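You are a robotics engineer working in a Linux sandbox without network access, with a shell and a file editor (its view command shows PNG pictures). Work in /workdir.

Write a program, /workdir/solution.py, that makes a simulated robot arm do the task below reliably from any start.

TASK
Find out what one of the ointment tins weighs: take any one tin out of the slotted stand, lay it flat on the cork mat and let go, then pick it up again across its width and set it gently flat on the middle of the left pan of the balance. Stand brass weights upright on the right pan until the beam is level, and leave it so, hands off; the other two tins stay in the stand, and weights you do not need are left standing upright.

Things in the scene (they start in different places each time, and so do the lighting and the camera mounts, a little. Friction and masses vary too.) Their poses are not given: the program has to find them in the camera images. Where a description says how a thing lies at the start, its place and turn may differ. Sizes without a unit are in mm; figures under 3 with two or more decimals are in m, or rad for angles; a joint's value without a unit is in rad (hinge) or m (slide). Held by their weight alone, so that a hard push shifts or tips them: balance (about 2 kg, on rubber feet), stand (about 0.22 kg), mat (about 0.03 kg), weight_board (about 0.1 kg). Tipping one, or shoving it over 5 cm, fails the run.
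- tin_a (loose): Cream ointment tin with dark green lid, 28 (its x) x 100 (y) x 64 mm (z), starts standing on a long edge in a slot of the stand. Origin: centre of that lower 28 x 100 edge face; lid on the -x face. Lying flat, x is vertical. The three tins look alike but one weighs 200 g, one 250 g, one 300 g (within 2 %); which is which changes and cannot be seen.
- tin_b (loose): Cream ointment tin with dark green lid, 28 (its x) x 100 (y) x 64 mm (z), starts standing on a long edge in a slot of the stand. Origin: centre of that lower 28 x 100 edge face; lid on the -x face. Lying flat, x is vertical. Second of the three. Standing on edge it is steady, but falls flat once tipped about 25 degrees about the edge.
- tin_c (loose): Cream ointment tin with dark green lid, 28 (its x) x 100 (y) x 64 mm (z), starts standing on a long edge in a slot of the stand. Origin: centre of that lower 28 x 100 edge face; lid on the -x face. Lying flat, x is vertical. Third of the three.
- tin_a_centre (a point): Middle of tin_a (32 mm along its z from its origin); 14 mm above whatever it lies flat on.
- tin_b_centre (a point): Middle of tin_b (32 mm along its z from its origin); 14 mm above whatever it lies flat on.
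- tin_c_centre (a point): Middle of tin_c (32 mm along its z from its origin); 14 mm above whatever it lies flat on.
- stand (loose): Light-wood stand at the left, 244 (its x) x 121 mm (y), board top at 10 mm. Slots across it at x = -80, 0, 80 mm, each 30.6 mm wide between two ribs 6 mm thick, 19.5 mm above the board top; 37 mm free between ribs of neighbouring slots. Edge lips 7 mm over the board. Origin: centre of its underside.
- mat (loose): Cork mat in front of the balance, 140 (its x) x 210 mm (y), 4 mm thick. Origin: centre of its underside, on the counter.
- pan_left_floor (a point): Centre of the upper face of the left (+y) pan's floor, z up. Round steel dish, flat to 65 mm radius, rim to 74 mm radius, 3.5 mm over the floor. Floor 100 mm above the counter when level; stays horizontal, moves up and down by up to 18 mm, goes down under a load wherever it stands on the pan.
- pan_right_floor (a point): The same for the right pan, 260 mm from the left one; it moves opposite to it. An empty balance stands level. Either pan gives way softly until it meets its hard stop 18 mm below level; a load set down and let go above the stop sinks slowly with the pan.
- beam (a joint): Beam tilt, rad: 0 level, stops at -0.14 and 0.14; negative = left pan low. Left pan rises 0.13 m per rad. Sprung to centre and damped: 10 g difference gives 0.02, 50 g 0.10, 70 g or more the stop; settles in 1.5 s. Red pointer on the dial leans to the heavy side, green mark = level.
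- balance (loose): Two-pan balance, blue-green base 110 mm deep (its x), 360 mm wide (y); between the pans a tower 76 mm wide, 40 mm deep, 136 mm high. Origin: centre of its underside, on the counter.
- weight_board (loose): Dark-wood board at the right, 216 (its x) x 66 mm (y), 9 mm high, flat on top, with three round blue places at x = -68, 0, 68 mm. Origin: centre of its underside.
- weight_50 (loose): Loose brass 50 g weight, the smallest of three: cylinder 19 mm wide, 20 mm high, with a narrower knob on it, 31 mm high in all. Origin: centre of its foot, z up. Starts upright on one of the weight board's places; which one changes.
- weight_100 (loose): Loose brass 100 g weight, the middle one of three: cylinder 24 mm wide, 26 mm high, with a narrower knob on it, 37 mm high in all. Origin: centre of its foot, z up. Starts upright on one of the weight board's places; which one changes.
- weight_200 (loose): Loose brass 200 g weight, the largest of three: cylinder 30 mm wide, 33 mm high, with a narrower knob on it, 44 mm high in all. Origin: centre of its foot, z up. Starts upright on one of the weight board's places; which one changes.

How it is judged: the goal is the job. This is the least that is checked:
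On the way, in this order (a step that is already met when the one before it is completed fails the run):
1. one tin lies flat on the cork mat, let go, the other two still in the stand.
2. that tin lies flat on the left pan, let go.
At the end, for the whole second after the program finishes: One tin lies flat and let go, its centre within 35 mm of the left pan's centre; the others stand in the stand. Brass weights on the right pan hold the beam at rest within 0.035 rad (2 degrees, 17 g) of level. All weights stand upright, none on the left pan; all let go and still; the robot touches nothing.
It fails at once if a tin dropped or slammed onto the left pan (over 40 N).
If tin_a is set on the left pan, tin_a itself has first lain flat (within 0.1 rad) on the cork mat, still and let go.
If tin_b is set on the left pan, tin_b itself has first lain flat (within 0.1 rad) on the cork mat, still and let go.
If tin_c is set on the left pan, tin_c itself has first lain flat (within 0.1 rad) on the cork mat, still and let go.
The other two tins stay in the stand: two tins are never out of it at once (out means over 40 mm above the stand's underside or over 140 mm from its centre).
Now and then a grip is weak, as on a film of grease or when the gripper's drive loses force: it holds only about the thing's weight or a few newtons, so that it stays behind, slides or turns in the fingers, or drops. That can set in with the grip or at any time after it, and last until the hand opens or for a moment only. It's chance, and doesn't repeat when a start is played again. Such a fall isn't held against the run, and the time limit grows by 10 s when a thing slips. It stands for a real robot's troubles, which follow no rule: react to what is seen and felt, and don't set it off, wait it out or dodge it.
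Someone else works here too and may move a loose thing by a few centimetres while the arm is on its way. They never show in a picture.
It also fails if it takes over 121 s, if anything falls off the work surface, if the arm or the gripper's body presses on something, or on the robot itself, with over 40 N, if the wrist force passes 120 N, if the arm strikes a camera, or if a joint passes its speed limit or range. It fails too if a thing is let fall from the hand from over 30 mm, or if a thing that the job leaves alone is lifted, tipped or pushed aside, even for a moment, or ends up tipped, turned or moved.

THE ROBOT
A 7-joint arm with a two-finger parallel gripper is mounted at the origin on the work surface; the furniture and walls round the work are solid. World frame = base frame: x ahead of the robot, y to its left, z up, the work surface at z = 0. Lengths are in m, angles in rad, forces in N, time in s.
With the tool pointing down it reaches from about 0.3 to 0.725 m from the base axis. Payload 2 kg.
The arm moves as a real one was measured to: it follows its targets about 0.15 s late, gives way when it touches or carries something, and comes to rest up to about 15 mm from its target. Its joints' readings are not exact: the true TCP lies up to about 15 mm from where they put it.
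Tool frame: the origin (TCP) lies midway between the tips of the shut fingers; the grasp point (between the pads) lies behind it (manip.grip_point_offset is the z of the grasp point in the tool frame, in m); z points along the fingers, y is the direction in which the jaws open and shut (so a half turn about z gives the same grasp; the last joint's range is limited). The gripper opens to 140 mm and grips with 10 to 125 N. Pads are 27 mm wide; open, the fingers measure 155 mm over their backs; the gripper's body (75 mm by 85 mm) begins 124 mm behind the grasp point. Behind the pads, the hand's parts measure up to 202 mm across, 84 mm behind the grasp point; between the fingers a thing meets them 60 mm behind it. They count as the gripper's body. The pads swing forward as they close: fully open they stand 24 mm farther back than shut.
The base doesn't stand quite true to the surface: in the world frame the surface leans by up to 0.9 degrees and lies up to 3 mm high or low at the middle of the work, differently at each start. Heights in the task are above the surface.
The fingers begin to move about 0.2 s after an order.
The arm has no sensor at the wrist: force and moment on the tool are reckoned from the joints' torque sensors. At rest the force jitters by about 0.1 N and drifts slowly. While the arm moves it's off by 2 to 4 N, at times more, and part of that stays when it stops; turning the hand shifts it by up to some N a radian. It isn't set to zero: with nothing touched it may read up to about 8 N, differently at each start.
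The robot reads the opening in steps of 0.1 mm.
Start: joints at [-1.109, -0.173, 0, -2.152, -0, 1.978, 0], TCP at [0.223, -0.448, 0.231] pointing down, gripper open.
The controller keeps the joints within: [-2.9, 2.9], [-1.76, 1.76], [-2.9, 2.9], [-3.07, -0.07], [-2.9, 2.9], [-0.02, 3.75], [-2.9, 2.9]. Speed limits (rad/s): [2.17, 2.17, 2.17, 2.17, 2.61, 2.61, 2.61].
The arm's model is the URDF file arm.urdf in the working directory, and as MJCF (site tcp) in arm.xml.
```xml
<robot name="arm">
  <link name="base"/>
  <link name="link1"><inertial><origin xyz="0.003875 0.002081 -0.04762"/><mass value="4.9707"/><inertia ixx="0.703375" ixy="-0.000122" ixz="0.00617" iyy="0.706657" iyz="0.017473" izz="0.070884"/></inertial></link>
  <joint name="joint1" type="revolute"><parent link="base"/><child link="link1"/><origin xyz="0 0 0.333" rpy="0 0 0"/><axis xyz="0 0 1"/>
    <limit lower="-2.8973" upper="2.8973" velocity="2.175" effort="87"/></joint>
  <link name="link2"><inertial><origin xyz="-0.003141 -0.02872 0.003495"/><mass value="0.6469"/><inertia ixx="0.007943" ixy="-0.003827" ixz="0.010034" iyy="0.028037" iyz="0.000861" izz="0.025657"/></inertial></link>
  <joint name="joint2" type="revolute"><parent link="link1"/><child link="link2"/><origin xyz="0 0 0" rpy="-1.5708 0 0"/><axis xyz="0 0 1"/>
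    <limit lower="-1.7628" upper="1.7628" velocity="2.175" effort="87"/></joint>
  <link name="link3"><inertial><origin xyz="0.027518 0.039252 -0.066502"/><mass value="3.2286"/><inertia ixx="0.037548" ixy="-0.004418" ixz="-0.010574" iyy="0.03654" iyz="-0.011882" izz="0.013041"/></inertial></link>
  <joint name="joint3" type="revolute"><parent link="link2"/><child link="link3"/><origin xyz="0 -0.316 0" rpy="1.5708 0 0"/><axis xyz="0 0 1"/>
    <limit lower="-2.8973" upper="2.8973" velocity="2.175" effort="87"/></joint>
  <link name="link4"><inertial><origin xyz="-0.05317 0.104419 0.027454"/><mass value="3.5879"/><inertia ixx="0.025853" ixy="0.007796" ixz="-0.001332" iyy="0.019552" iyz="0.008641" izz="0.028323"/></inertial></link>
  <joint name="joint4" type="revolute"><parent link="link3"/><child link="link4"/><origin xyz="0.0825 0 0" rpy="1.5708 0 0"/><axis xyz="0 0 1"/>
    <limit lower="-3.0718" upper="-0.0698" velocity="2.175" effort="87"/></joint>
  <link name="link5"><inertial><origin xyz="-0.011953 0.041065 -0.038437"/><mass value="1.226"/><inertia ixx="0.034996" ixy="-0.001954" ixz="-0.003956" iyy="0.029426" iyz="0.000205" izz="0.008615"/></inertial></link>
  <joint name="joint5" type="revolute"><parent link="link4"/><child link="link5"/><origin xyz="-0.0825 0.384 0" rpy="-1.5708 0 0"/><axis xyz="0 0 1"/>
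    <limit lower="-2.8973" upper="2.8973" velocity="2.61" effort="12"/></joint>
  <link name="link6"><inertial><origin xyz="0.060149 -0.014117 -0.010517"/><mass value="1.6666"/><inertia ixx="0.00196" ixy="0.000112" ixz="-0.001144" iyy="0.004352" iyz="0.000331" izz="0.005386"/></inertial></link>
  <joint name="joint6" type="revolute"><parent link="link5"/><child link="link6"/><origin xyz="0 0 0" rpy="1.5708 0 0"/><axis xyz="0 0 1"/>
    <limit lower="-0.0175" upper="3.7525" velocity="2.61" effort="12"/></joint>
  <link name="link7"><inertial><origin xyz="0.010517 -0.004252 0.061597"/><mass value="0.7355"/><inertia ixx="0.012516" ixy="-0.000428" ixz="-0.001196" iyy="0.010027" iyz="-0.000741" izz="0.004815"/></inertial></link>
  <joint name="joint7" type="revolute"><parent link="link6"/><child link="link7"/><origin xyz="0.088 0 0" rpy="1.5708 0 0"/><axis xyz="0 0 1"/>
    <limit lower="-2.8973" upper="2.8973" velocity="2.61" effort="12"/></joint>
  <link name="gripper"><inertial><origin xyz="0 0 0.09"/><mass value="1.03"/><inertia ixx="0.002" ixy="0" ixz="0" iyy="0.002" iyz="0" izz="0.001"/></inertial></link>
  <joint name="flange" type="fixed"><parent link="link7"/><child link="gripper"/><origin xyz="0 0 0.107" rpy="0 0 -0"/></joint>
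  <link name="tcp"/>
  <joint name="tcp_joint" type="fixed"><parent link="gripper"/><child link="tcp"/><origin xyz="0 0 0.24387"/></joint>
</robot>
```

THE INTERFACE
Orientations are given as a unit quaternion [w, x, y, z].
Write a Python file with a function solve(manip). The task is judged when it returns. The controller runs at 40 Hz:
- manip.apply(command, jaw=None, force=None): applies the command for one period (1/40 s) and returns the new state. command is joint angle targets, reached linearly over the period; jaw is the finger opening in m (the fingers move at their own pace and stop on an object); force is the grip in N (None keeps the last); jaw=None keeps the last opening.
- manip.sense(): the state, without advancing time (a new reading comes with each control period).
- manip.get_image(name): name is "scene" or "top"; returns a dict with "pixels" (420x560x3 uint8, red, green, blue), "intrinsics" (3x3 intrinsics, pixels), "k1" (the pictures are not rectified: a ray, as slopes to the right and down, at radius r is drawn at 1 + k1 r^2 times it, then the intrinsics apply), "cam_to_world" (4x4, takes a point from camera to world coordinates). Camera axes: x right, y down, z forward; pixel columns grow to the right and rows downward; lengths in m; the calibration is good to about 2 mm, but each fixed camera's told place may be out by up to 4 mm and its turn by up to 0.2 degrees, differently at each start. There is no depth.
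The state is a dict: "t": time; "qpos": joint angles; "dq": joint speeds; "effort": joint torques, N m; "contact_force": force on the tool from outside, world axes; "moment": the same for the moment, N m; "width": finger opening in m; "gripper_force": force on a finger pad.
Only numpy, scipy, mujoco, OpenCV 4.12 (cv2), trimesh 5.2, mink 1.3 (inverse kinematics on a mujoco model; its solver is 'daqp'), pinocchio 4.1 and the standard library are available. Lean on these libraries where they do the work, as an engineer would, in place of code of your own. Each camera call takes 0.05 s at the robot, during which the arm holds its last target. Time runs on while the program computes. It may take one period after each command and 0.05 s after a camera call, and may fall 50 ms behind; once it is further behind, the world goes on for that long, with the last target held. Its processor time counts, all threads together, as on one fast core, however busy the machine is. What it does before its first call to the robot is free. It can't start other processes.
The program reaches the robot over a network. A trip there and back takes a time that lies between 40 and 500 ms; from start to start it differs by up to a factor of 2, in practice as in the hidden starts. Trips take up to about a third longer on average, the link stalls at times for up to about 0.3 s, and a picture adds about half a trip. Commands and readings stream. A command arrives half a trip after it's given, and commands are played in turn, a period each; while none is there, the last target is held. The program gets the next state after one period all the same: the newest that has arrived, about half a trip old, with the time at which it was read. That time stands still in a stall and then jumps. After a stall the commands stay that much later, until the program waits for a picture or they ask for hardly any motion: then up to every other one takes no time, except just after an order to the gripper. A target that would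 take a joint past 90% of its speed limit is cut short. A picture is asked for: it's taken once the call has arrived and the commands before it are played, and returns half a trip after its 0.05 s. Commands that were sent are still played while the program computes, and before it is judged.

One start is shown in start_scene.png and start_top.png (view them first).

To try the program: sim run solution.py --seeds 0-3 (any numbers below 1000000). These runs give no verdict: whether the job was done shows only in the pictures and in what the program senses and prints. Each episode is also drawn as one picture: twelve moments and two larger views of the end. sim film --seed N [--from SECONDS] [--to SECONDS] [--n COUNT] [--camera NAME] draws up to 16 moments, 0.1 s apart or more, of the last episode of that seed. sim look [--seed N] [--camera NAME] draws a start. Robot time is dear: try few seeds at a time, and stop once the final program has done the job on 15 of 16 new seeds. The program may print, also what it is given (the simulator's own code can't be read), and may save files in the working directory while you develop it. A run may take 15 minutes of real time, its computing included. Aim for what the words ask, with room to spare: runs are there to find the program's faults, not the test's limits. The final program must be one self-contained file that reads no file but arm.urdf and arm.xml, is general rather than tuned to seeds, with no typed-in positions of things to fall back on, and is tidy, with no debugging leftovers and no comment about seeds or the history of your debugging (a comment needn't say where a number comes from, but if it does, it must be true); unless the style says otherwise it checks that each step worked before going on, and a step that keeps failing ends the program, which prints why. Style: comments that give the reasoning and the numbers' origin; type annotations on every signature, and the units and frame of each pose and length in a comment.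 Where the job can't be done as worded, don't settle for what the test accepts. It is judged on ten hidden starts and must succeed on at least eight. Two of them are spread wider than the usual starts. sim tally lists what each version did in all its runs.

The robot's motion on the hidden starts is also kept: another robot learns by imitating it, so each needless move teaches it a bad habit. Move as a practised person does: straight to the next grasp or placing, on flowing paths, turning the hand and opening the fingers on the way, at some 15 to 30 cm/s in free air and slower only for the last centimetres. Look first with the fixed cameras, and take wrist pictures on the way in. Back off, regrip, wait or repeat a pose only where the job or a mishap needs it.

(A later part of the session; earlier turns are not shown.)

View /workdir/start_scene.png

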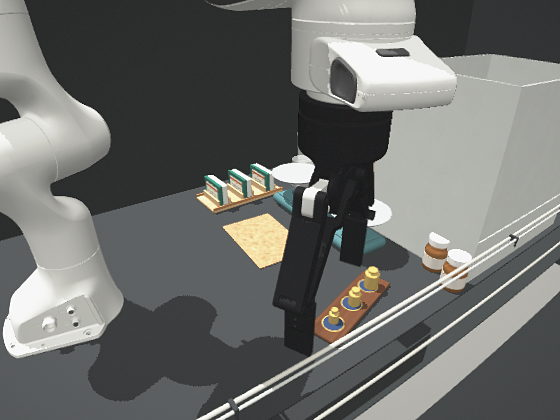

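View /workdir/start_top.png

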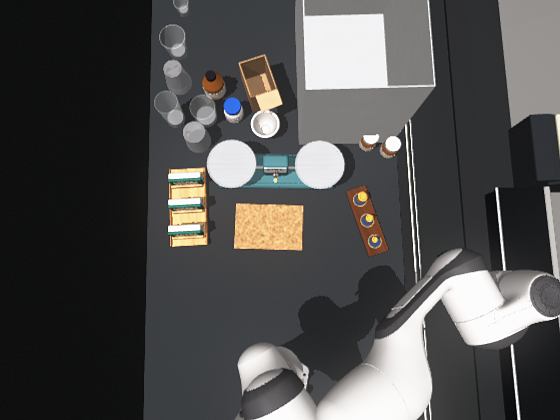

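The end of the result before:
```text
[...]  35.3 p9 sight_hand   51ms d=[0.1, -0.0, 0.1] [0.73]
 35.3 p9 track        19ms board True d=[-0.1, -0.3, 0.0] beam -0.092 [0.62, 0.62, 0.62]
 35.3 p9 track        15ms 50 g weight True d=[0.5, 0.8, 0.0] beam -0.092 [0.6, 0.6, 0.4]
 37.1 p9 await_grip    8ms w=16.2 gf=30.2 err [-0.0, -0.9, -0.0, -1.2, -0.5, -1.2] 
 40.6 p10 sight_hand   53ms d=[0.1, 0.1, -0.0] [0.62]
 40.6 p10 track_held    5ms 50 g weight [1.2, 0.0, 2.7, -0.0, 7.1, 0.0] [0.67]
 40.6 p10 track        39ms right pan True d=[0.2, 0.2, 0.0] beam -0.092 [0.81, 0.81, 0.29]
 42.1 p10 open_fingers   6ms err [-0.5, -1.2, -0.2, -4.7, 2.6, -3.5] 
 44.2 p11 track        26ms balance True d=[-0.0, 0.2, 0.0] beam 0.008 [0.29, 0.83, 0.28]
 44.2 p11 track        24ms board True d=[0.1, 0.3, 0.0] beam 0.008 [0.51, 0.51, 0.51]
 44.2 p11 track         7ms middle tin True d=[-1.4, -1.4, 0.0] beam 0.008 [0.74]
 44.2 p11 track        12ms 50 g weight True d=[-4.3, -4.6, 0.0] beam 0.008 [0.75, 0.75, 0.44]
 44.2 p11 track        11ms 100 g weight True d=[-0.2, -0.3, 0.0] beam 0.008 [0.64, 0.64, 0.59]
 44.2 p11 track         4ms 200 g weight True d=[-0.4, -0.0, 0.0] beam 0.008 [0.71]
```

```bash
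cd /workdir; cat > dev/t3.py <<'E'
exec(open('/workdir/dev/lib.py').read())
R=[load(r) for r in ('220348123','220354949','220348810','220345144')]
P=[]
for log,pics,ev in R:
    t=np.array([l[3]['t'] for l in log]);Q=np.array([l[1] for l in log]);n=(t<22).sum();P.append(('q',[(t[:n],Q[:n,j]) for j in range(7)]))
plot('b',P,H=280)
run=R[2];T=[]
for k,p in((2,None),(6,'board'),(8,'board')):
    sc,v=restore(run,k);T.append(around(sc,v,sc.poses[p][:3,3] if p else sc.arm.tool(run[1][k]['st']['qpos'])[:3,3]+[-.04,0,.05],55,6))
for r,k in((R[2],1),(R[3],6),(R[1],8)):
    sc,v=restore(r,k);T.append(around(sc,v,sc.poses['board'][:3,3],55,6))
save('a',np.vstack([np.hstack(T[:3]),np.hstack(T[3:])]))
E
python dev/t3.py
```

View /workdir/pics/a.png

View /workdir/pics/b.png

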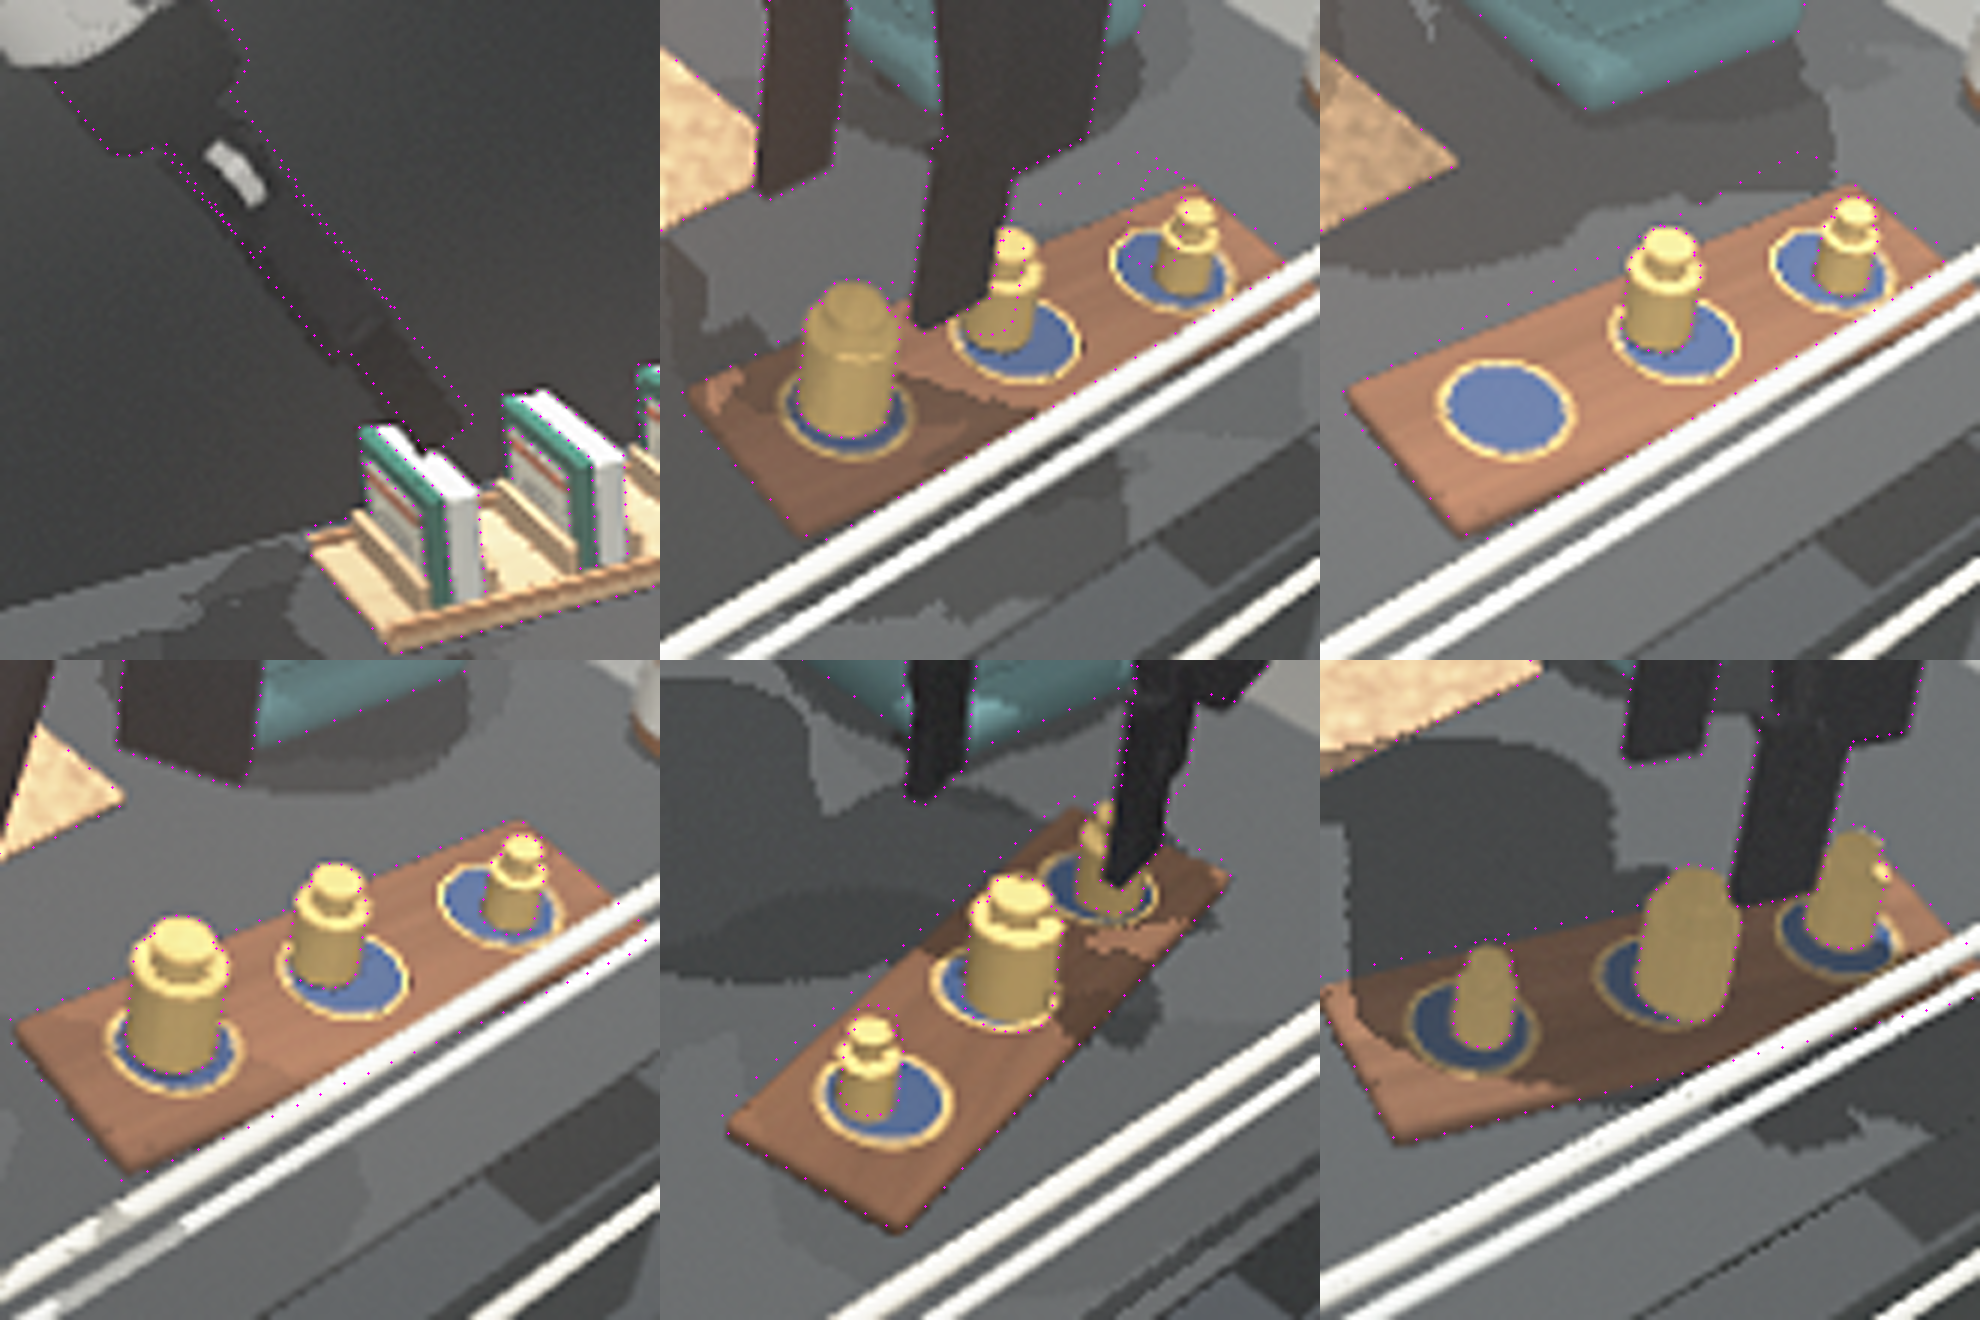

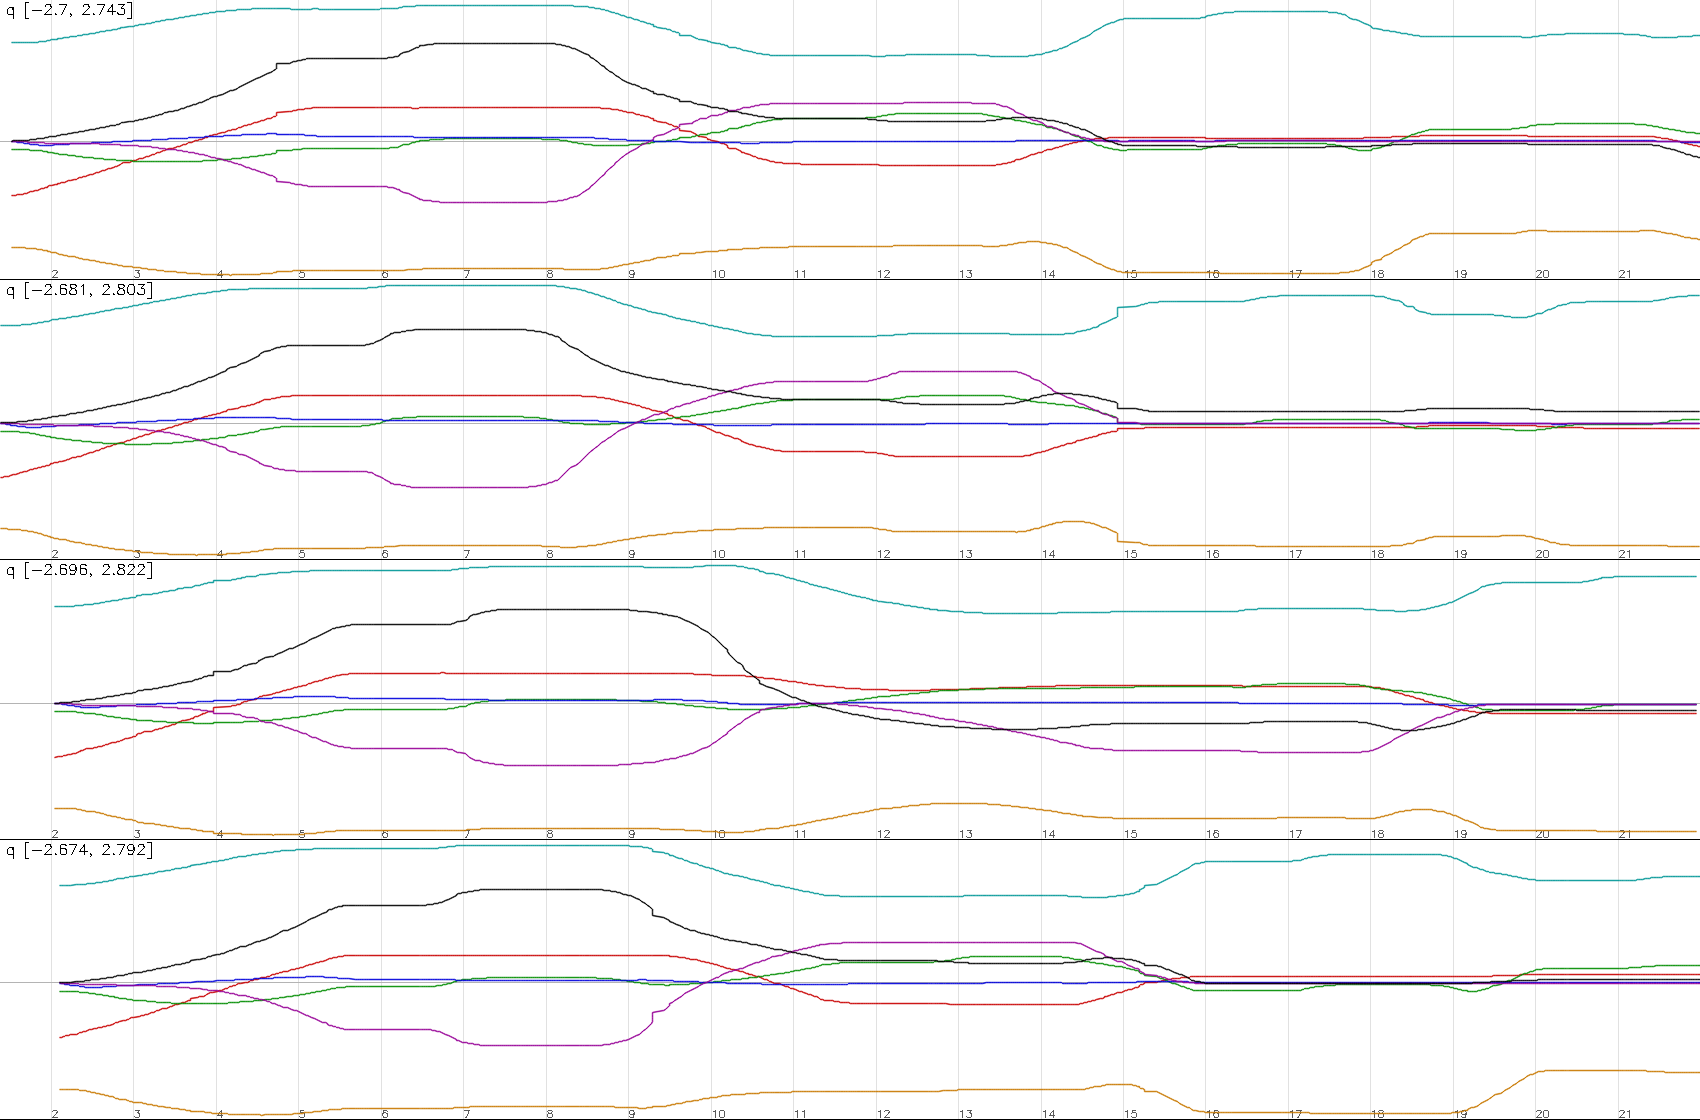

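```bash
cd /workdir; PYTHONPATH=dev python - <<'E'
from ed import ed
ed('10_geometry.py',"WOOD, TEAL = range(10)","WOOD, TEAL, BLUE = range(11)","[-.33, -.33, -.33]","[-.6, -.6, -.6]",
"[1, -1, 0], [-1, .5, .5]],\n                     np.float32)","[1.5, -1.5, 0], [-1, .5, .5],\n                      [-.7, 0, .7]], np.float32)",
"from scipy.spatial","from scipy.ndimage import gaussian_filter1d, minimum_filter1d\nfrom scipy.spatial")
ed('20_shapes.py','''    "board": box((0, 0, 4.5), (216, 66, 9), WOOD),
''','''    "board": join(box((0, 0, 5.5), (214, 64, 7), WOOD),
                  *(disc(38, 9, 9.2, BLUE).at(pose(place * X)) for place in PLACES)),
''')
ed('30_vision.py',"""        self.slopes: dict[int, Array] = {}
""","""        self.cables = cable_mask(np.asarray(image["pixels"], np.uint8))
        self.slopes: dict[int, Array] = {}
""","class View:",'''def cable_mask(pixels: Array) -> Array:
    """Marks the white cables that cross in front of the work: bright lines under 9 px
    thick that run on for over 150 px, which is longer than any thing looks."""
    thin = cv2.morphologyEx(cv2.extractChannel(pixels, 2), cv2.MORPH_TOPHAT, np.ones((9, 9)))
    _, labels, stats, _ = cv2.connectedComponentsWithStats((thin > 45).astype(np.uint8))
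    is_long = np.hypot(stats[:, cv2.CC_STAT_WIDTH], stats[:, cv2.CC_STAT_HEIGHT]) > 150
    is_long[0] = False
    return cv2.dilate(is_long.astype(np.uint8)[labels], np.ones((3, 3))) > 0


class View:''',
"    if others is not None:\n        keep","    keep[keep] = ~view.cables[tuple(np.rint(pixels[keep]).astype(int).T[::-1])]\n    if others is not None:\n        keep")
ed('40_arm.py',("        haste = max","        self.drive(self.joints, np.zeros"),'''        curve = CubicSpline(np.arange(len(path)), path, bc_type="clamped")
        # Where a joint would be too fast, as in a swing of the wrist, the pace eases off.
        allowed = 1 / np.maximum(1, (np.abs(curve(curve.x, 1)) / PERIOD / JOINT_SPEED).max(axis=1))
        allowed = gaussian_filter1d(minimum_filter1d(allowed, 11), 3)
        gone = np.linalg.norm(aims[:, :3] - aims[0, :3], axis=1)
        rest_force = np.array(self.state["contact_force"])
        clock, brake, speed, trouble = 0.0, 1.0, np.zeros(7), ""
        while clock < len(path) - 1 and brake > 0:
            pace = brake * np.interp(clock, curve.x, allowed)
            clock = min(clock + pace, len(path) - 1)
            if opening is not None and gone[int(clock)] >= min(open_after, 0.8 * gone.max()):
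                self.opening = opening
            last_speed, speed = speed, curve(clock, 1) * pace / PERIOD
            self.drive(curve(clock), speed, (speed - last_speed) / PERIOD)
            if self.state["width"] < self.least_width:
                trouble = "it slipped out of the fingers"
            if np.linalg.norm(self.state["contact_force"] - rest_force) > FORCE_LIMIT:
                trouble = "the hand ran into something"
            if trouble:
                brake -= 0.1  # stops along the path within a quarter of a second
''')
ed('50_scene.py',"if other_result.score > result.score + 0.05:","if other_result.score > max(result.score + 0.1, CLEARLY_SEEN):",
"IN_VIEW =","CLEARLY_SEEN = 0.55  # score needed to believe that a thing is not where it was expected\nIN_VIEW =",
"0.012, 0.55)","0.012,\n                                 CLEARLY_SEEN)",
"        if result.score < 0.7 or flat_distance(frame, last) > 4 * MM:","        if result.score < 0.7:",
("        last, beams = self.poses[\"balance\"]","        score, frame, beam = max(tried"),'''        last, beams = self.poses["balance"], (-0.12, 0.0, 0.12)
        tried = [attempt(last, self.beam)]
        if tried[0][0] < 0.7:
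            tried += [attempt(last, beam) for beam in beams]
        if max(score for score, _, _ in tried) < CLEARLY_SEEN:
            turned = [slid(last, np.array([0, 0, yaw * DEG])) for yaw in (0, -5, 5, -10, 10)]
            tried += [attempt(frame, beam) for beam in beams for frame in self.proposals(
                views[0], balance_shape(beam), turned, MOVE_REACH, others, 1)]
''',
("    def track_held","XXXX") if 0 else "def track_held(self, views: Sequence[View], name: str, grip: Array) -> Array | None:","def track_held(self, views: Sequence[View], name: str, grip: Array) -> Array:",
"since it was at grip; None if it is not seen.","since it was at grip; grip itself if it is hidden.",
("        def attempt(start: Array, search","        return slipped(best"),'''        def attempt(drop: float, angle: float, search: int) -> tuple[float, Array]:
            def model(values: Array) -> tuple[Array, Shape]:
                return calibration, SHAPES[name].at(tool @ slipped(values))

            result = fit(views, model, np.array([0, drop, angle]),
                         np.diag([0.003, 0.003, 0.1]) ** 2, others, search)
            return result.score * (result.share >= IN_VIEW), result.values

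        score, values = attempt(0, 0, 0)
        # A weight lies along the pads, so it can slide but hardly turn; a tin can do both.
        if score < 0.6:
            ways = ([(drop, 0) for drop in (0.008, 0.016, 0.024)] if name in WEIGHTS
                    else [(0, angle * DEG) for angle in range(-90, 91, 15)])
            best = max((attempt(*way, 0 if name in WEIGHTS else 8) for way in ways),
                       key=lambda item: item[0])
            if best[0] > max(score + 0.1, CLEARLY_SEEN):
                score, values = best
''',"        return slipped(best.values) if best.score >= 0.3 else None","        return slipped(values) if score >= SEEN else grip")
ed('60_planner.py',("ROOM = 0.020","FINGER_ROOM ="),'''# Clearances (m). From afar a wide berth is wanted, as someone may move things meanwhile;
# after the last look a small one will do. The least is about the calibrated hand's error.
WIDE_ROOM, FAIR_ROOM, CLOSE_ROOM, LEAST_ROOM = 0.035, 0.018, 0.010, 0.003
ROOM_COST = 8.0  # m of detour that a metre of lacking clearance is worth
''',"FINGER_ROOM = 0.016","FINGER_ROOM = 0.015",
("    def choose(","XX") if 0 else "    def choose(self, options: Iterable[Option], room: Callable[[Array], float]) -> Option | None:\n        \"\"\"The reachable option of least cost, turning and lack of clearance included.\"\"\"",
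"    def choose(self, options: Iterable[Option], room: Callable[[Array], float],\n               wanted: float) -> Option | None:\n        \"\"\"The reachable option of least cost, counting the hand's turn and any lack of the\n        wanted clearance (m).\"\"\"",
"room(raised(option.aim, 0.03)), ROOM)","room(raised(option.aim, 0.03)), wanted)",
"heapq.heappush(queue, (cost + 8 * (ROOM - gap), True, index, option))","cost += ROOM_COST * (wanted - gap)\n                    heapq.heappush(queue, (cost, True, index, option))",
"def plan_grasp(self, name: str) -> Option | None:\n        \"\"\"The best grasp of a tin or weight where it is now.\"\"\"","def plan_grasp(self, name: str, wanted: float) -> Option | None:\n        \"\"\"The best grasp of a tin or weight where it is now, for a wanted clearance (m).\"\"\"",
"        return self.choose(options, self.room_gauge(hand, name, self.scene.support_of(name)))","        room = self.room_gauge(hand, name, self.scene.support_of(name))\n        return self.choose(options, room, wanted)",
("    def spots(","    def plan_way"),'''    def spots(self, support: str, yaw: float) -> list[tuple[float, Array]]:
        """Cost (m) and place (m, support's frame) of each spot for setting down on a
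        support with the hand at a yaw (rad)."""
        if support == "left pan":
            return [(0.0, np.zeros(3))]
        if support == "board":
            return [(0.0, x * X) for x in PLACES]
        if support == "mat":
            return [(0.5 * np.hypot(x, y), np.array([x, y, 0]))
                    for x in (0, -0.008) for y in (0, -0.02, 0.02, -0.04, 0.04)]
        # Two weights stand in a row across the jaw line, so that the hand need not turn for
        # the second. The first takes the harder, farther spot. A ring of spots is in reserve.
        row = 0.026 * heading(yaw - bearing(self.scene.poses[support][:3, 0]))
        row *= np.sign(row[0] + 1e-9)
        is_first = not self.scene.riders(support)
        return [(0.0, row - 0.01 * X), (0.08 * is_first, -row - 0.01 * X),
                *((0.1, 0.032 * heading(k * 45 * DEG)) for k in range(8))]

    def plan_place(self, name: str, grip: Array, tilt: float, support: str,
                   wanted: float) -> Option | None:
        """The best aim of that tilt (rad) at which a thing held at grip (m, tool frame)
        just meets a support, for a wanted clearance (m)."""
        held, width, now = BODIES[name].at(grip), self.arm.state["width"], self.arm.aim()
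        depth = lowest(join(held, hand_shape(width)).at(tool_pose(np.r_[0, 0, 0, 0, tilt])))
        top = shifted(self.scene.poses[support], SUPPORTS[support][2] * Z)
        here, options = (tool_pose(now) @ grip)[:2, 3], []
        for yaw in now[3] + np.arange(-10, 11) * 15 * DEG:
            frame = tool_pose(np.r_[0, 0, 0, yaw, tilt]) @ grip
            corners = carry(frame, BOX_POINTS * (TIN_HALF + 0.004))
            for cost, spot in self.spots(support, yaw):
                place = carry(top, spot)
                offset = place - (frame[0, 3], frame[1, 3], depth)
                if support != "mat" or name in WEIGHTS or self.scene.covers(
                        "mat", corners + offset):
                    # Once the hand is over a spot, changing to another is a real detour.
                    detour = np.linalg.norm(place[:2] - here) * (2 if wanted <= CLOSE_ROOM else 0.2)
                    options.append(Option(cost + detour, np.append(offset, (yaw, tilt)), width))
        body = join(held, hand_shape(width + 2 * FINGER_ROOM))
        return self.choose(options, self.room_gauge(body, support), wanted)

''',
("        needed = min(WAY_ROOM","        raise Failure(\"there is no clear"),'''        at_first, at_last = room(first), room(last)
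        least = min(LEAST_ROOM, at_first - MM, at_last - MM)
        best_cost, best_way = np.inf, None
        for extra in np.arange(0, 0.3, 0.025):
            if extra >= best_cost:
                break
            way = arch(first, last, min(first[2], last[2]) + extra, rise > 0)
            covered = np.r_[0, np.cumsum(np.linalg.norm(np.diff(way, axis=0) * AIM_SCALE, axis=1))]
            marks = np.arange(0.005, max(covered[-1], 0.01), 0.025)
            probes = np.array([np.interp(marks, covered, column) for column in way.T]).T
            gaps = np.array([room(aim) for aim in probes])
            # The berth that is wanted widens from what there is at the two ends.
            wanted = np.minimum(at_first + 0.15 * marks, at_last + 0.15 * (covered[-1] - marks))
            cost = extra + ROOM_COST * (np.minimum(wanted, WIDE_ROOM) - gaps).max(initial=0)
            if gaps.min() >= least and cost < best_cost:
                best_cost, best_way = cost, way
        if best_way is None:
    ''','''no clear way for the hand")''','''no clear way for the hand")
        return np.vstack([start, best_way, goal])''')
ed('40_arm.py',"TURN_LEVER = 0.2  # m; a radian of turning takes as long as this much travel","AIM_SCALE = np.array([1, 1, 1, 0.2, 0.2])  # a radian of turning counts as 0.2 m of travel","np.r_[1, 1, 1, TURN_LEVER, TURN_LEVER]","AIM_SCALE")
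ed('70_job.py',"self.planner.plan_grasp(name) for","self.planner.plan_grasp(name, FAIR_ROOM) for",
"HOVER = 0.035  # m above a place at which","HOVER = 0.035  # m above a thing or a place at which",
"        self.busy_with = self.tin\n","        self.beam_error = 0.0  # rad that the cameras read too much\n        self.busy_with = self.tin\n",
"        self.watch_beam()\n","        tilt = self.watch_beam()\n","self.tilt_for(grams) - scene.beam","self.tilt_for(grams) - tilt","abs(scene.beam) < LEVEL","abs(tilt) < LEVEL",
("    def watch_beam","    # ---- moves"),'''    def watch_beam(self) -> float:
        """Lifts the hand clear, checks that all is as it was left, and gives the beam's
        tilt (rad)."""
        arm, scene = self.arm, self.scene
        if self.rise:
            self.go(raised(arm.aim(), 0.075), arm.opening, straight=True)
        arm.hold(self.let_go_at + BEAM_SETTLING - arm.state["t"])
        views = arm.look("scene")
        scene.place_robot()
        self.busy_with = "balance"
        self.review(views, "balance")
        for name in (self.tin, *WEIGHTS):
            self.busy_with = name
            if not scene.track(views, name) and not scene.is_hidden(views, name):
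                raise Mishap("it is not as it was left")
        return scene.beam - self.beam_error

    def review(self, views: Sequence[View], needed: str | None) -> None:
        """Finds the furniture again, as someone may have moved it. The needed piece must
        be seen; the rest is left where it was if it is hidden."""
        needed = "balance" if needed in PANS else needed
        for name in FURNITURE:
            if not self.scene.track(views, name) and name == needed:
                raise Mishap(f"the {name} is not to be seen")
        # With the tin alone on it the beam is at its stop, which shows the reading's error.
        error = self.scene.beam + BEAM_STOP
        if (needed == "balance" and self.tilt_for(TIN_MASSES[0]) == -BEAM_STOP
                and abs(error) < 0.02):
            self.beam_error = error

''',
"def grasp_of(self, name: str) -> Option:\n        \"\"\"The best grasp of a thing.\"\"\"\n        option = self.planner.plan_grasp(name)","def grasp_of(self, name: str, wanted: float) -> Option:\n        \"\"\"The best grasp of a thing for a wanted clearance (m).\"\"\"\n        option = self.planner.plan_grasp(name, wanted)",
("        option = self.grasp_of(name)\n        # The last","        arm.await_opening(option.opening - 0.004)"),'''        option, support = self.grasp_of(name, FAIR_ROOM), scene.support_of(name)
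        # The last look is from just above it, as someone may have moved it meanwhile.
        height = highest(BODIES[name].at(scene.poses[name]))
        self.go(raised(option.aim, height + HOVER - option.aim[2]), option.opening)
        views = arm.look("scene")
        scene.sight_hand(views)
        self.review(views, None)
        is_there = scene.track(views, name) or scene.is_hidden(views, name)
        if not is_there or scene.support_of(name) != support:
            raise Mishap("it is not where it was expected")
        option = self.grasp_of(name, CLOSE_ROOM)
''',
"def place_for(self, name: str, grip: Array, support: str) -> tuple[Array, str]:\n        \"\"\"Aim (m, rad; table frame) and support for setting the held thing down.\"\"\"","def place_for(self, name: str, grip: Array, support: str, wanted: float) -> tuple[Array, str]:\n        \"\"\"Aim (m, rad; table frame) and support for setting down a thing held at grip\n        (m, tool frame), for a wanted clearance (m).\"\"\"",
"plan_place(name, grip, self.arm.state[\"width\"], tilt, choice)","plan_place(name, grip, tilt, choice, wanted)",
"self.place_for(name, grip, support)\n        self.go(raised(aim, HOVER","self.place_for(name, grip, support,\n                                      WIDE_ROOM if support == \"mat\" else FAIR_ROOM)\n        self.go(raised(aim, HOVER",
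"        seen = scene.track_held(views, name, grip)\n        grip = grip if seen is None else seen\n","        grip = scene.track_held(views, name, grip)\n",
("        if not scene.track(views, support):","        press = HARD"),"        self.review(views, support)\n        aim, support = self.place_for(name, grip, support, CLOSE_ROOM)\n",
'''            for other in ("balance", "mat", "stand", "board"):
                scene.track(views, other)
''','''            self.review(views, None)
''')
ed('50_scene.py','for name in ("balance", "mat", "stand", "board"):','for name in FURNITURE:')
ed('20_shapes.py','TINS = (','FURNITURE = ("balance", "mat", "stand", "board")\nTINS = (')
E
sed -i "s/lambda s,r,p,n:'%s %s'%(n,_op(r))/lambda s,r,p,n,*a:'%s %s'%(n,_op(r))/; s/(a\[0\],a\[-1\],_op/(a[0],a[-2],_op/" dev/tail.py
cat > dev/t4.py <<'E'
exec(open('/workdir/dev/lib.py').read())
# replay perception over stored runs
import sys
for r in sys.argv[1:]:
    run=load(r);log,pics,ev=run;print('==',r)
    arm=Arm(Fake(pics[1]['st']));top,s=View('top',pics[0]['im']),View('scene',pics[1]['im']);sc=Scene(arm,top);FITLOG.clear();sc.survey(top,s)
    print([round(f.score,2) for f in FITLOG],{n:(sc.poses[n][:2,3]*1e3).round().tolist() for n in WEIGHTS})
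    for k in range(2,len(pics)):
        try: sc,v=restore(run,k,True)
        except IndexError: continue
        o='p%d %s'%(k,v.name[0]);t0=time.process_time()
        FITLOG.clear();sc.sight_hand([v]);o+=' hand %.2f'%FITLOG[-1].score
        for n in (*FURNITURE,*[w for w in WEIGHTS if w in sc.poses]):
            FITLOG.clear();p=sc.poses[n];ok=sc.track([v],n);b=max(FITLOG,key=lambda f:f.score*(f.share>=.3));o+=' |%s %s%.2f/%.1f n%d d%.0f'%(n[:3],'' if ok else 'X',b.score,b.share,len(FITLOG),flat_distance(p,sc.poses[n])*1e3)
        print(o,'%.0fms'%((time.process_time()-t0)*1e3))
E
python dev/t4.py 220348123 220354949 220348810 220345144; python - <<'E'
exec(open('/workdir/dev/lib.py').read())
T=[]
for r,k in(('220348810',6),('220354949',8),('220348123',8),('220348123',3)):
    p=load(r)[1][k];v=View(p['name'],p['im']);im=p['im']['pixels'].copy();im[v.cables]=(255,0,0);T.append(im)
save('a',np.vstack([np.hstack(T[:2]),np.hstack(T[2:])]))
E
```

View /workdir/pics/a.png

```text
== 220348123
[0.91, 0.49, 0.92, 0.95, 0.95, 0.54, 0.54, 0.43, 0.39, 0.79, 0.32, 0.39, 0.96, 0.73, 0.76, 0.42, 0.74, 0.47, 0.76, 0.41, 0.76, 0.51, 0.72, 0.45, 0.4, 0.49, 0.79, 0.79, 0.35, 0.3, 0.78] {'50 g weight': [561.0, -306.0], '100 g weight': [420.0, -298.0], '200 g weight': [497.0, -301.0]}
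p2 s hand 0.70 |bal 0.85/1.0 n1 d0 |mat 0.93/1.0 n1 d1 |sta 0.79/1.0 n1 d1 |boa 0.82/0.7 n1 d1 |50  0.82/1.0 n1 d1 |100 0.76/1.0 n1 d1 |200 0.84/1.0 n1 d0 191ms
p3 t hand 0.64 |bal 0.83/0.9 n1 d18 |mat 0.96/0.8 n1 d0 |sta 0.67/1.0 n3 d1 |boa X0.00/0.0 n1 d0 |50  X0.00/0.0 n1 d0 |100 X0.00/0.0 n1 d0 |200 X0.00/0.0 n1 d0 237ms
p4 s hand 0.69 |bal 0.83/1.0 n1 d19 |mat 0.91/0.9 n1 d1 |sta 0.73/0.4 n1 d2 |boa 0.83/0.7 n1 d1 |50  0.85/1.0 n1 d1 |100 0.76/1.0 n1 d1 |200 0.85/1.0 n1 d0 161ms
p5 s hand 0.67 |bal 0.72/1.0 n1 d19 |mat 0.93/1.0 n1 d0 |sta 0.80/1.0 n1 d2 |boa 0.83/0.7 n1 d1 |50  0.84/1.0 n1 d1 |100 0.75/1.0 n1 d1 |200 0.84/1.0 n1 d0 88ms
p6 s hand 0.72 |bal 0.83/0.6 n1 d0 |mat 0.93/1.0 n1 d0 |sta 0.80/1.0 n1 d2 |boa 0.81/0.7 n1 d1 |50  0.85/0.7 n1 d1 |100 0.76/1.0 n1 d1 |200 0.84/1.0 n1 d0 94ms
p7 s hand 0.68 |bal 0.77/0.8 n1 d0 |mat 0.91/1.0 n1 d0 |sta 0.80/1.0 n1 d2 |boa 0.83/0.8 n1 d3 |50  0.84/1.0 n1 d1 |100 0.75/1.0 n1 d1 86ms
p8 s hand 0.68 |bal 0.77/0.9 n1 d0 |mat 0.91/1.0 n1 d0 |sta 0.80/1.0 n1 d2 |boa 0.83/0.8 n1 d3 |50  0.84/1.0 n1 d1 |100 0.75/1.0 n1 d1 |200 0.85/0.8 n1 d3 96ms
p9 s hand 0.72 |bal 0.83/0.5 n1 d1 |mat 0.92/1.0 n1 d0 |sta 0.80/1.0 n1 d2 |boa 0.82/0.7 n1 d2 |50  0.87/1.0 n1 d2 |100 0.77/1.0 n1 d3 |200 X0.00/0.0 n1 d0 93ms
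p10 s hand 0.69 |bal 0.79/0.8 n1 d0 |mat 0.92/1.0 n1 d0 |sta 0.80/1.0 n1 d2 |boa 0.87/0.8 n1 d2 |50  0.85/1.0 n1 d2 |200 0.87/0.8 n1 d1 86ms
p11 s hand 0.69 |bal 0.78/0.8 n1 d1 |mat 0.91/1.0 n1 d1 |sta 0.80/1.0 n1 d2 |boa 0.87/0.8 n1 d2 |50  0.85/1.0 n1 d2 |100 0.83/0.6 n1 d1 |200 0.60/0.8 n3 d0 106ms
== 220354949
[0.85, 0.45, 0.84, 0.96, 0.96, 0.47, 0.55, 0.38, 0.41, 0.85, 0.51, 0.38, 0.94, 0.76, 0.75, 0.42, 0.73, 0.45, 0.76, 0.39, 0.75, 0.72, 0.37, 0.24, 0.38, 0.44, 0.72, 0.47, 0.68, 0.36, 0.76] {'50 g weight': [390.0, -294.0], '100 g weight': [523.0, -321.0], '200 g weight': [457.0, -313.0]}
p2 s hand 0.66 |bal 0.83/1.0 n1 d25 |mat 0.94/1.0 n1 d1 |sta 0.77/1.0 n1 d1 |boa 0.88/0.6 n1 d2 |50  0.75/1.0 n1 d1 |100 0.75/0.6 n1 d2 |200 0.78/1.0 n1 d1 138ms
p3 t hand 0.62 |bal 0.80/1.0 n1 d25 |mat 0.91/0.6 n1 d0 |sta 0.68/1.0 n3 d1 |boa X0.00/0.0 n1 d0 |50  X0.00/0.0 n1 d0 |100 X0.00/0.0 n1 d0 |200 X0.00/0.0 n1 d0 220ms
p4 s hand 0.74 |bal 0.74/0.7 n1 d24 |mat 0.91/0.9 n1 d1 |sta 0.77/1.0 n1 d2 |boa 0.88/0.6 n1 d2 |50  0.75/1.0 n1 d1 |100 0.71/0.6 n1 d2 |200 0.77/1.0 n1 d1 89ms
p5 s hand 0.57 |bal 0.82/0.9 n1 d25 |mat 0.91/0.9 n1 d1 |sta 0.77/1.0 n1 d2 |boa 0.89/0.6 n1 d2 |50  0.76/1.0 n1 d1 |100 0.71/0.6 n1 d2 |200 0.76/1.0 n1 d1 101ms
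p6 s hand 0.74 |bal 0.80/0.7 n1 d25 |mat 0.90/0.9 n1 d0 |sta 0.77/1.0 n1 d2 |boa 0.88/0.6 n1 d2 |50  0.75/1.0 n1 d1 |100 0.71/0.6 n1 d2 |200 0.77/1.0 n1 d1 90ms
p7 s hand 0.60 |bal 0.71/1.0 n1 d25 |mat 0.92/1.0 n1 d1 |sta 0.77/1.0 n1 d2 |boa 0.88/0.6 n1 d2 |50  0.75/1.0 n1 d1 |100 0.71/0.6 n1 d2 |200 0.75/1.0 n1 d1 92ms
p8 s hand 0.76 |bal 0.82/0.5 n1 d1 |mat 0.91/1.0 n1 d1 |sta 0.77/1.0 n1 d2 |boa 0.81/0.6 n1 d2 |50  0.77/1.0 n1 d1 |100 0.79/0.7 n1 d1 |200 0.78/0.9 n1 d0 93ms
p9 s hand 0.72 |bal 0.62/0.8 n4 d0 |mat 0.93/1.0 n1 d1 |sta 0.77/1.0 n1 d2 |boa 0.90/0.6 n1 d2 |50  0.76/1.0 n1 d1 |100 0.72/0.6 n1 d2 110ms
p10 s hand 0.72 |bal 0.60/0.9 n4 d0 |mat 0.92/1.0 n1 d1 |sta 0.77/1.0 n1 d1 |boa 0.90/0.6 n1 d2 |50  0.76/1.0 n1 d1 |100 0.76/0.6 n1 d2 |200 0.81/0.8 n1 d2 118ms
p11 s hand 0.75 |bal 0.81/0.7 n1 d1 |mat 0.92/1.0 n1 d1 |sta 0.77/1.0 n1 d2 |boa 0.85/0.8 n1 d2 |50  0.76/1.0 n1 d3 |100 0.74/1.0 n1 d1 |200 0.83/0.8 n1 d0 92ms
p12 s hand 0.69 |bal 0.70/0.9 n1 d0 |mat 0.92/1.0 n1 d0 |sta 0.77/1.0 n1 d1 |boa 0.89/0.8 n1 d2 |50  0.76/1.0 n1 d3 |200 0.81/0.8 n1 d1 86ms
p13 s hand 0.68 |bal 0.75/0.8 n1 d0 |mat 0.92/1.0 n1 d1 |sta 0.77/1.0 n1 d1 |boa 0.89/0.8 n1 d2 |50  0.77/1.0 n1 d3 |100 0.77/0.6 n1 d0 |200 0.57/0.8 n3 d2 132ms
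== 220348810
[0.92, 0.49, 0.93, 0.95, 0.51, 0.94, 0.56, 0.38, 0.42, 0.85, 0.53, 0.38, 0.96, 0.81, 0.73, 0.44, 0.79, 0.44, 0.79, 0.42, 0.74, 0.31, 0.45, 0.73, 0.54, 0.71, 0.36, 0.83, 0.44, 0.41, 0.75] {'50 g weight': [542.0, -329.0], '100 g weight': [474.0, -309.0], '200 g weight': [410.0, -306.0]}
p2 s hand 0.55 |bal 0.87/1.0 n1 d2 |mat 0.97/1.0 n1 d1 |sta 0.78/1.0 n1 d2 |boa 0.92/0.5 n1 d1 |50  0.83/0.3 n1 d2 |100 0.73/1.0 n1 d1 |200 0.82/1.0 n1 d1 92ms
p3 t hand 0.68 |bal 0.92/1.0 n1 d1 |mat 0.95/0.7 n1 d0 |sta 0.74/0.7 n1 d4 |boa 0.92/0.9 n1 d0 |50  0.79/1.0 n1 d1 |100 0.74/0.3 n3 d2 |200 0.61/1.0 n3 d0 105ms
p4 s hand 0.73 |bal 0.86/0.7 n1 d2 |mat 0.92/0.9 n1 d1 |sta 0.75/0.7 n1 d4 |boa 0.93/0.5 n1 d1 |50  X0.94/0.3 n3 d0 |100 0.74/1.0 n1 d1 |200 0.81/1.0 n1 d1 102ms
p5 s hand 0.65 |bal 0.81/1.0 n1 d2 |mat 0.94/1.0 n1 d0 |sta 0.78/1.0 n1 d4 |boa 0.92/0.5 n1 d1 |50  0.83/0.3 n1 d2 |100 0.75/1.0 n1 d1 |200 0.81/1.0 n1 d1 87ms
p6 s hand 0.73 |bal 0.80/0.5 n1 d0 |mat 0.95/0.9 n1 d1 |sta 0.78/1.0 n1 d4 |boa 0.89/0.5 n1 d1 |50  0.73/0.5 n1 d1 |100 0.81/0.6 n1 d1 |200 0.80/1.0 n1 d1 94ms
p7 s hand 0.66 |bal 0.76/0.8 n1 d1 |mat 0.96/1.0 n1 d0 |sta 0.78/1.0 n1 d4 |boa 0.90/0.6 n1 d9 |50  X0.95/0.3 n3 d0 |100 0.76/1.0 n1 d1 97ms
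p8 s hand 0.70 |bal 0.77/0.9 n1 d1 |mat 0.96/1.0 n1 d0 |sta 0.78/1.0 n1 d4 |boa 0.90/0.6 n1 d9 |50  X0.95/0.3 n3 d0 |100 0.75/1.0 n1 d1 |200 0.86/0.7 n1 d3 147ms
p9 s hand 0.76 |bal 0.81/0.7 n1 d0 |mat 0.96/1.0 n1 d1 |sta 0.78/1.0 n1 d4 |boa 0.87/0.7 n1 d9 |50  0.80/1.0 n3 d17 |100 0.79/1.0 n1 d9 |200 0.85/0.7 n1 d0 103ms
p10 s hand 0.66 |bal 0.76/0.8 n1 d0 |mat 0.95/1.0 n1 d0 |sta 0.78/1.0 n1 d4 |boa 0.90/0.8 n1 d9 |100 0.75/1.0 n1 d9 |200 0.87/0.7 n1 d1 85ms
p11 s hand 0.67 |bal 0.76/0.9 n1 d0 |mat 0.95/1.0 n1 d0 |sta 0.78/1.0 n1 d4 |boa 0.90/0.8 n1 d9 |50  0.75/0.8 n1 d3 |100 0.75/1.0 n3 d9 |200 0.86/0.7 n1 d1 102ms
== 220345144
[0.89, 0.89, 0.89, 0.94, 0.94, 0.45, 0.56, 0.38, 0.4, 0.84, 0.84, 0.51, 0.96, 0.81, 0.75, 0.4, 0.75, 0.45, 0.81, 0.38, 0.72, 0.71, 0.44, 0.27, 0.37, 0.43, 0.61, 0.48, 0.64, 0.38, 0.76] {'50 g weight': [406.0, -288.0], '100 g weight': [543.0, -265.0], '200 g weight': [478.0, -280.0]}
p2 s hand 0.62 |bal 0.86/1.0 n1 d1 |mat 0.97/1.0 n1 d0 |sta 0.76/1.0 n1 d2 |boa 0.85/0.8 n1 d2 |50  0.70/1.0 n1 d2 |100 0.58/1.0 n3 d2 |200 0.62/1.0 n3 d3 108ms
p3 t hand 0.68 |bal 0.80/1.0 n1 d1 |mat 0.95/0.7 n1 d0 |sta 0.68/1.0 n3 d2 |boa X0.00/0.0 n1 d0 |50  X0.00/0.0 n1 d0 |100 X0.00/0.0 n1 d0 |200 X0.00/0.0 n1 d0 146ms
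p4 s hand 0.68 |bal 0.85/1.0 n1 d1 |mat 0.94/0.9 n1 d1 |sta 0.74/0.6 n1 d1 |boa 0.84/0.8 n1 d2 |50  0.70/1.0 n3 d2 |100 0.60/1.0 n3 d2 |200 0.63/1.0 n3 d3 114ms
p5 s hand 0.66 |bal 0.77/1.0 n1 d1 |mat 0.96/1.0 n1 d0 |sta 0.75/1.0 n1 d1 |boa 0.84/0.8 n1 d2 |50  0.71/1.0 n3 d2 |100 0.60/1.0 n3 d2 |200 0.64/1.0 n3 d3 111ms
p6 s hand 0.72 |bal 0.84/0.6 n1 d1 |mat 0.96/1.0 n1 d1 |sta 0.76/1.0 n1 d2 |boa 0.82/0.8 n1 d2 |50  0.70/1.0 n3 d2 |100 0.79/0.6 n1 d2 |200 0.68/1.0 n3 d4 110ms
p7 s hand 0.67 |bal 0.81/0.8 n1 d0 |mat 0.94/1.0 n1 d1 |sta 0.76/1.0 n1 d2 |boa 0.84/0.9 n1 d3 |50  0.73/1.0 n1 d2 |100 0.63/1.0 n3 d2 96ms
p8 s hand 0.70 |bal 0.81/0.9 n1 d0 |mat 0.94/1.0 n1 d1 |sta 0.76/1.0 n1 d2 |boa 0.84/0.9 n1 d3 |50  0.72/1.0 n1 d2 |100 0.62/1.0 n3 d2 |200 0.86/0.7 n1 d3 103ms
p9 s hand 0.74 |bal 0.85/0.5 n1 d0 |mat 0.96/1.0 n1 d1 |sta 0.76/1.0 n1 d2 |boa 0.85/0.7 n1 d4 |50  0.61/1.0 n3 d4 |100 0.61/0.9 n3 d2 |200 X0.00/0.0 n1 d0 110ms
p10 s hand 0.63 |bal 0.81/0.9 n1 d0 |mat 0.95/1.0 n1 d1 |sta 0.76/1.0 n1 d2 |boa 0.85/0.9 n1 d3 |100 0.64/1.0 n3 d2 |200 0.80/0.8 n1 d0 96ms
p11 s hand 0.67 |bal 0.83/0.9 n1 d0 |mat 0.94/1.0 n1 d1 |sta 0.76/1.0 n1 d2 |boa 0.84/0.9 n1 d3 |50  0.75/0.6 n1 d6 |100 0.63/1.0 n3 d2 |200 0.71/0.8 n1 d0 103ms
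```

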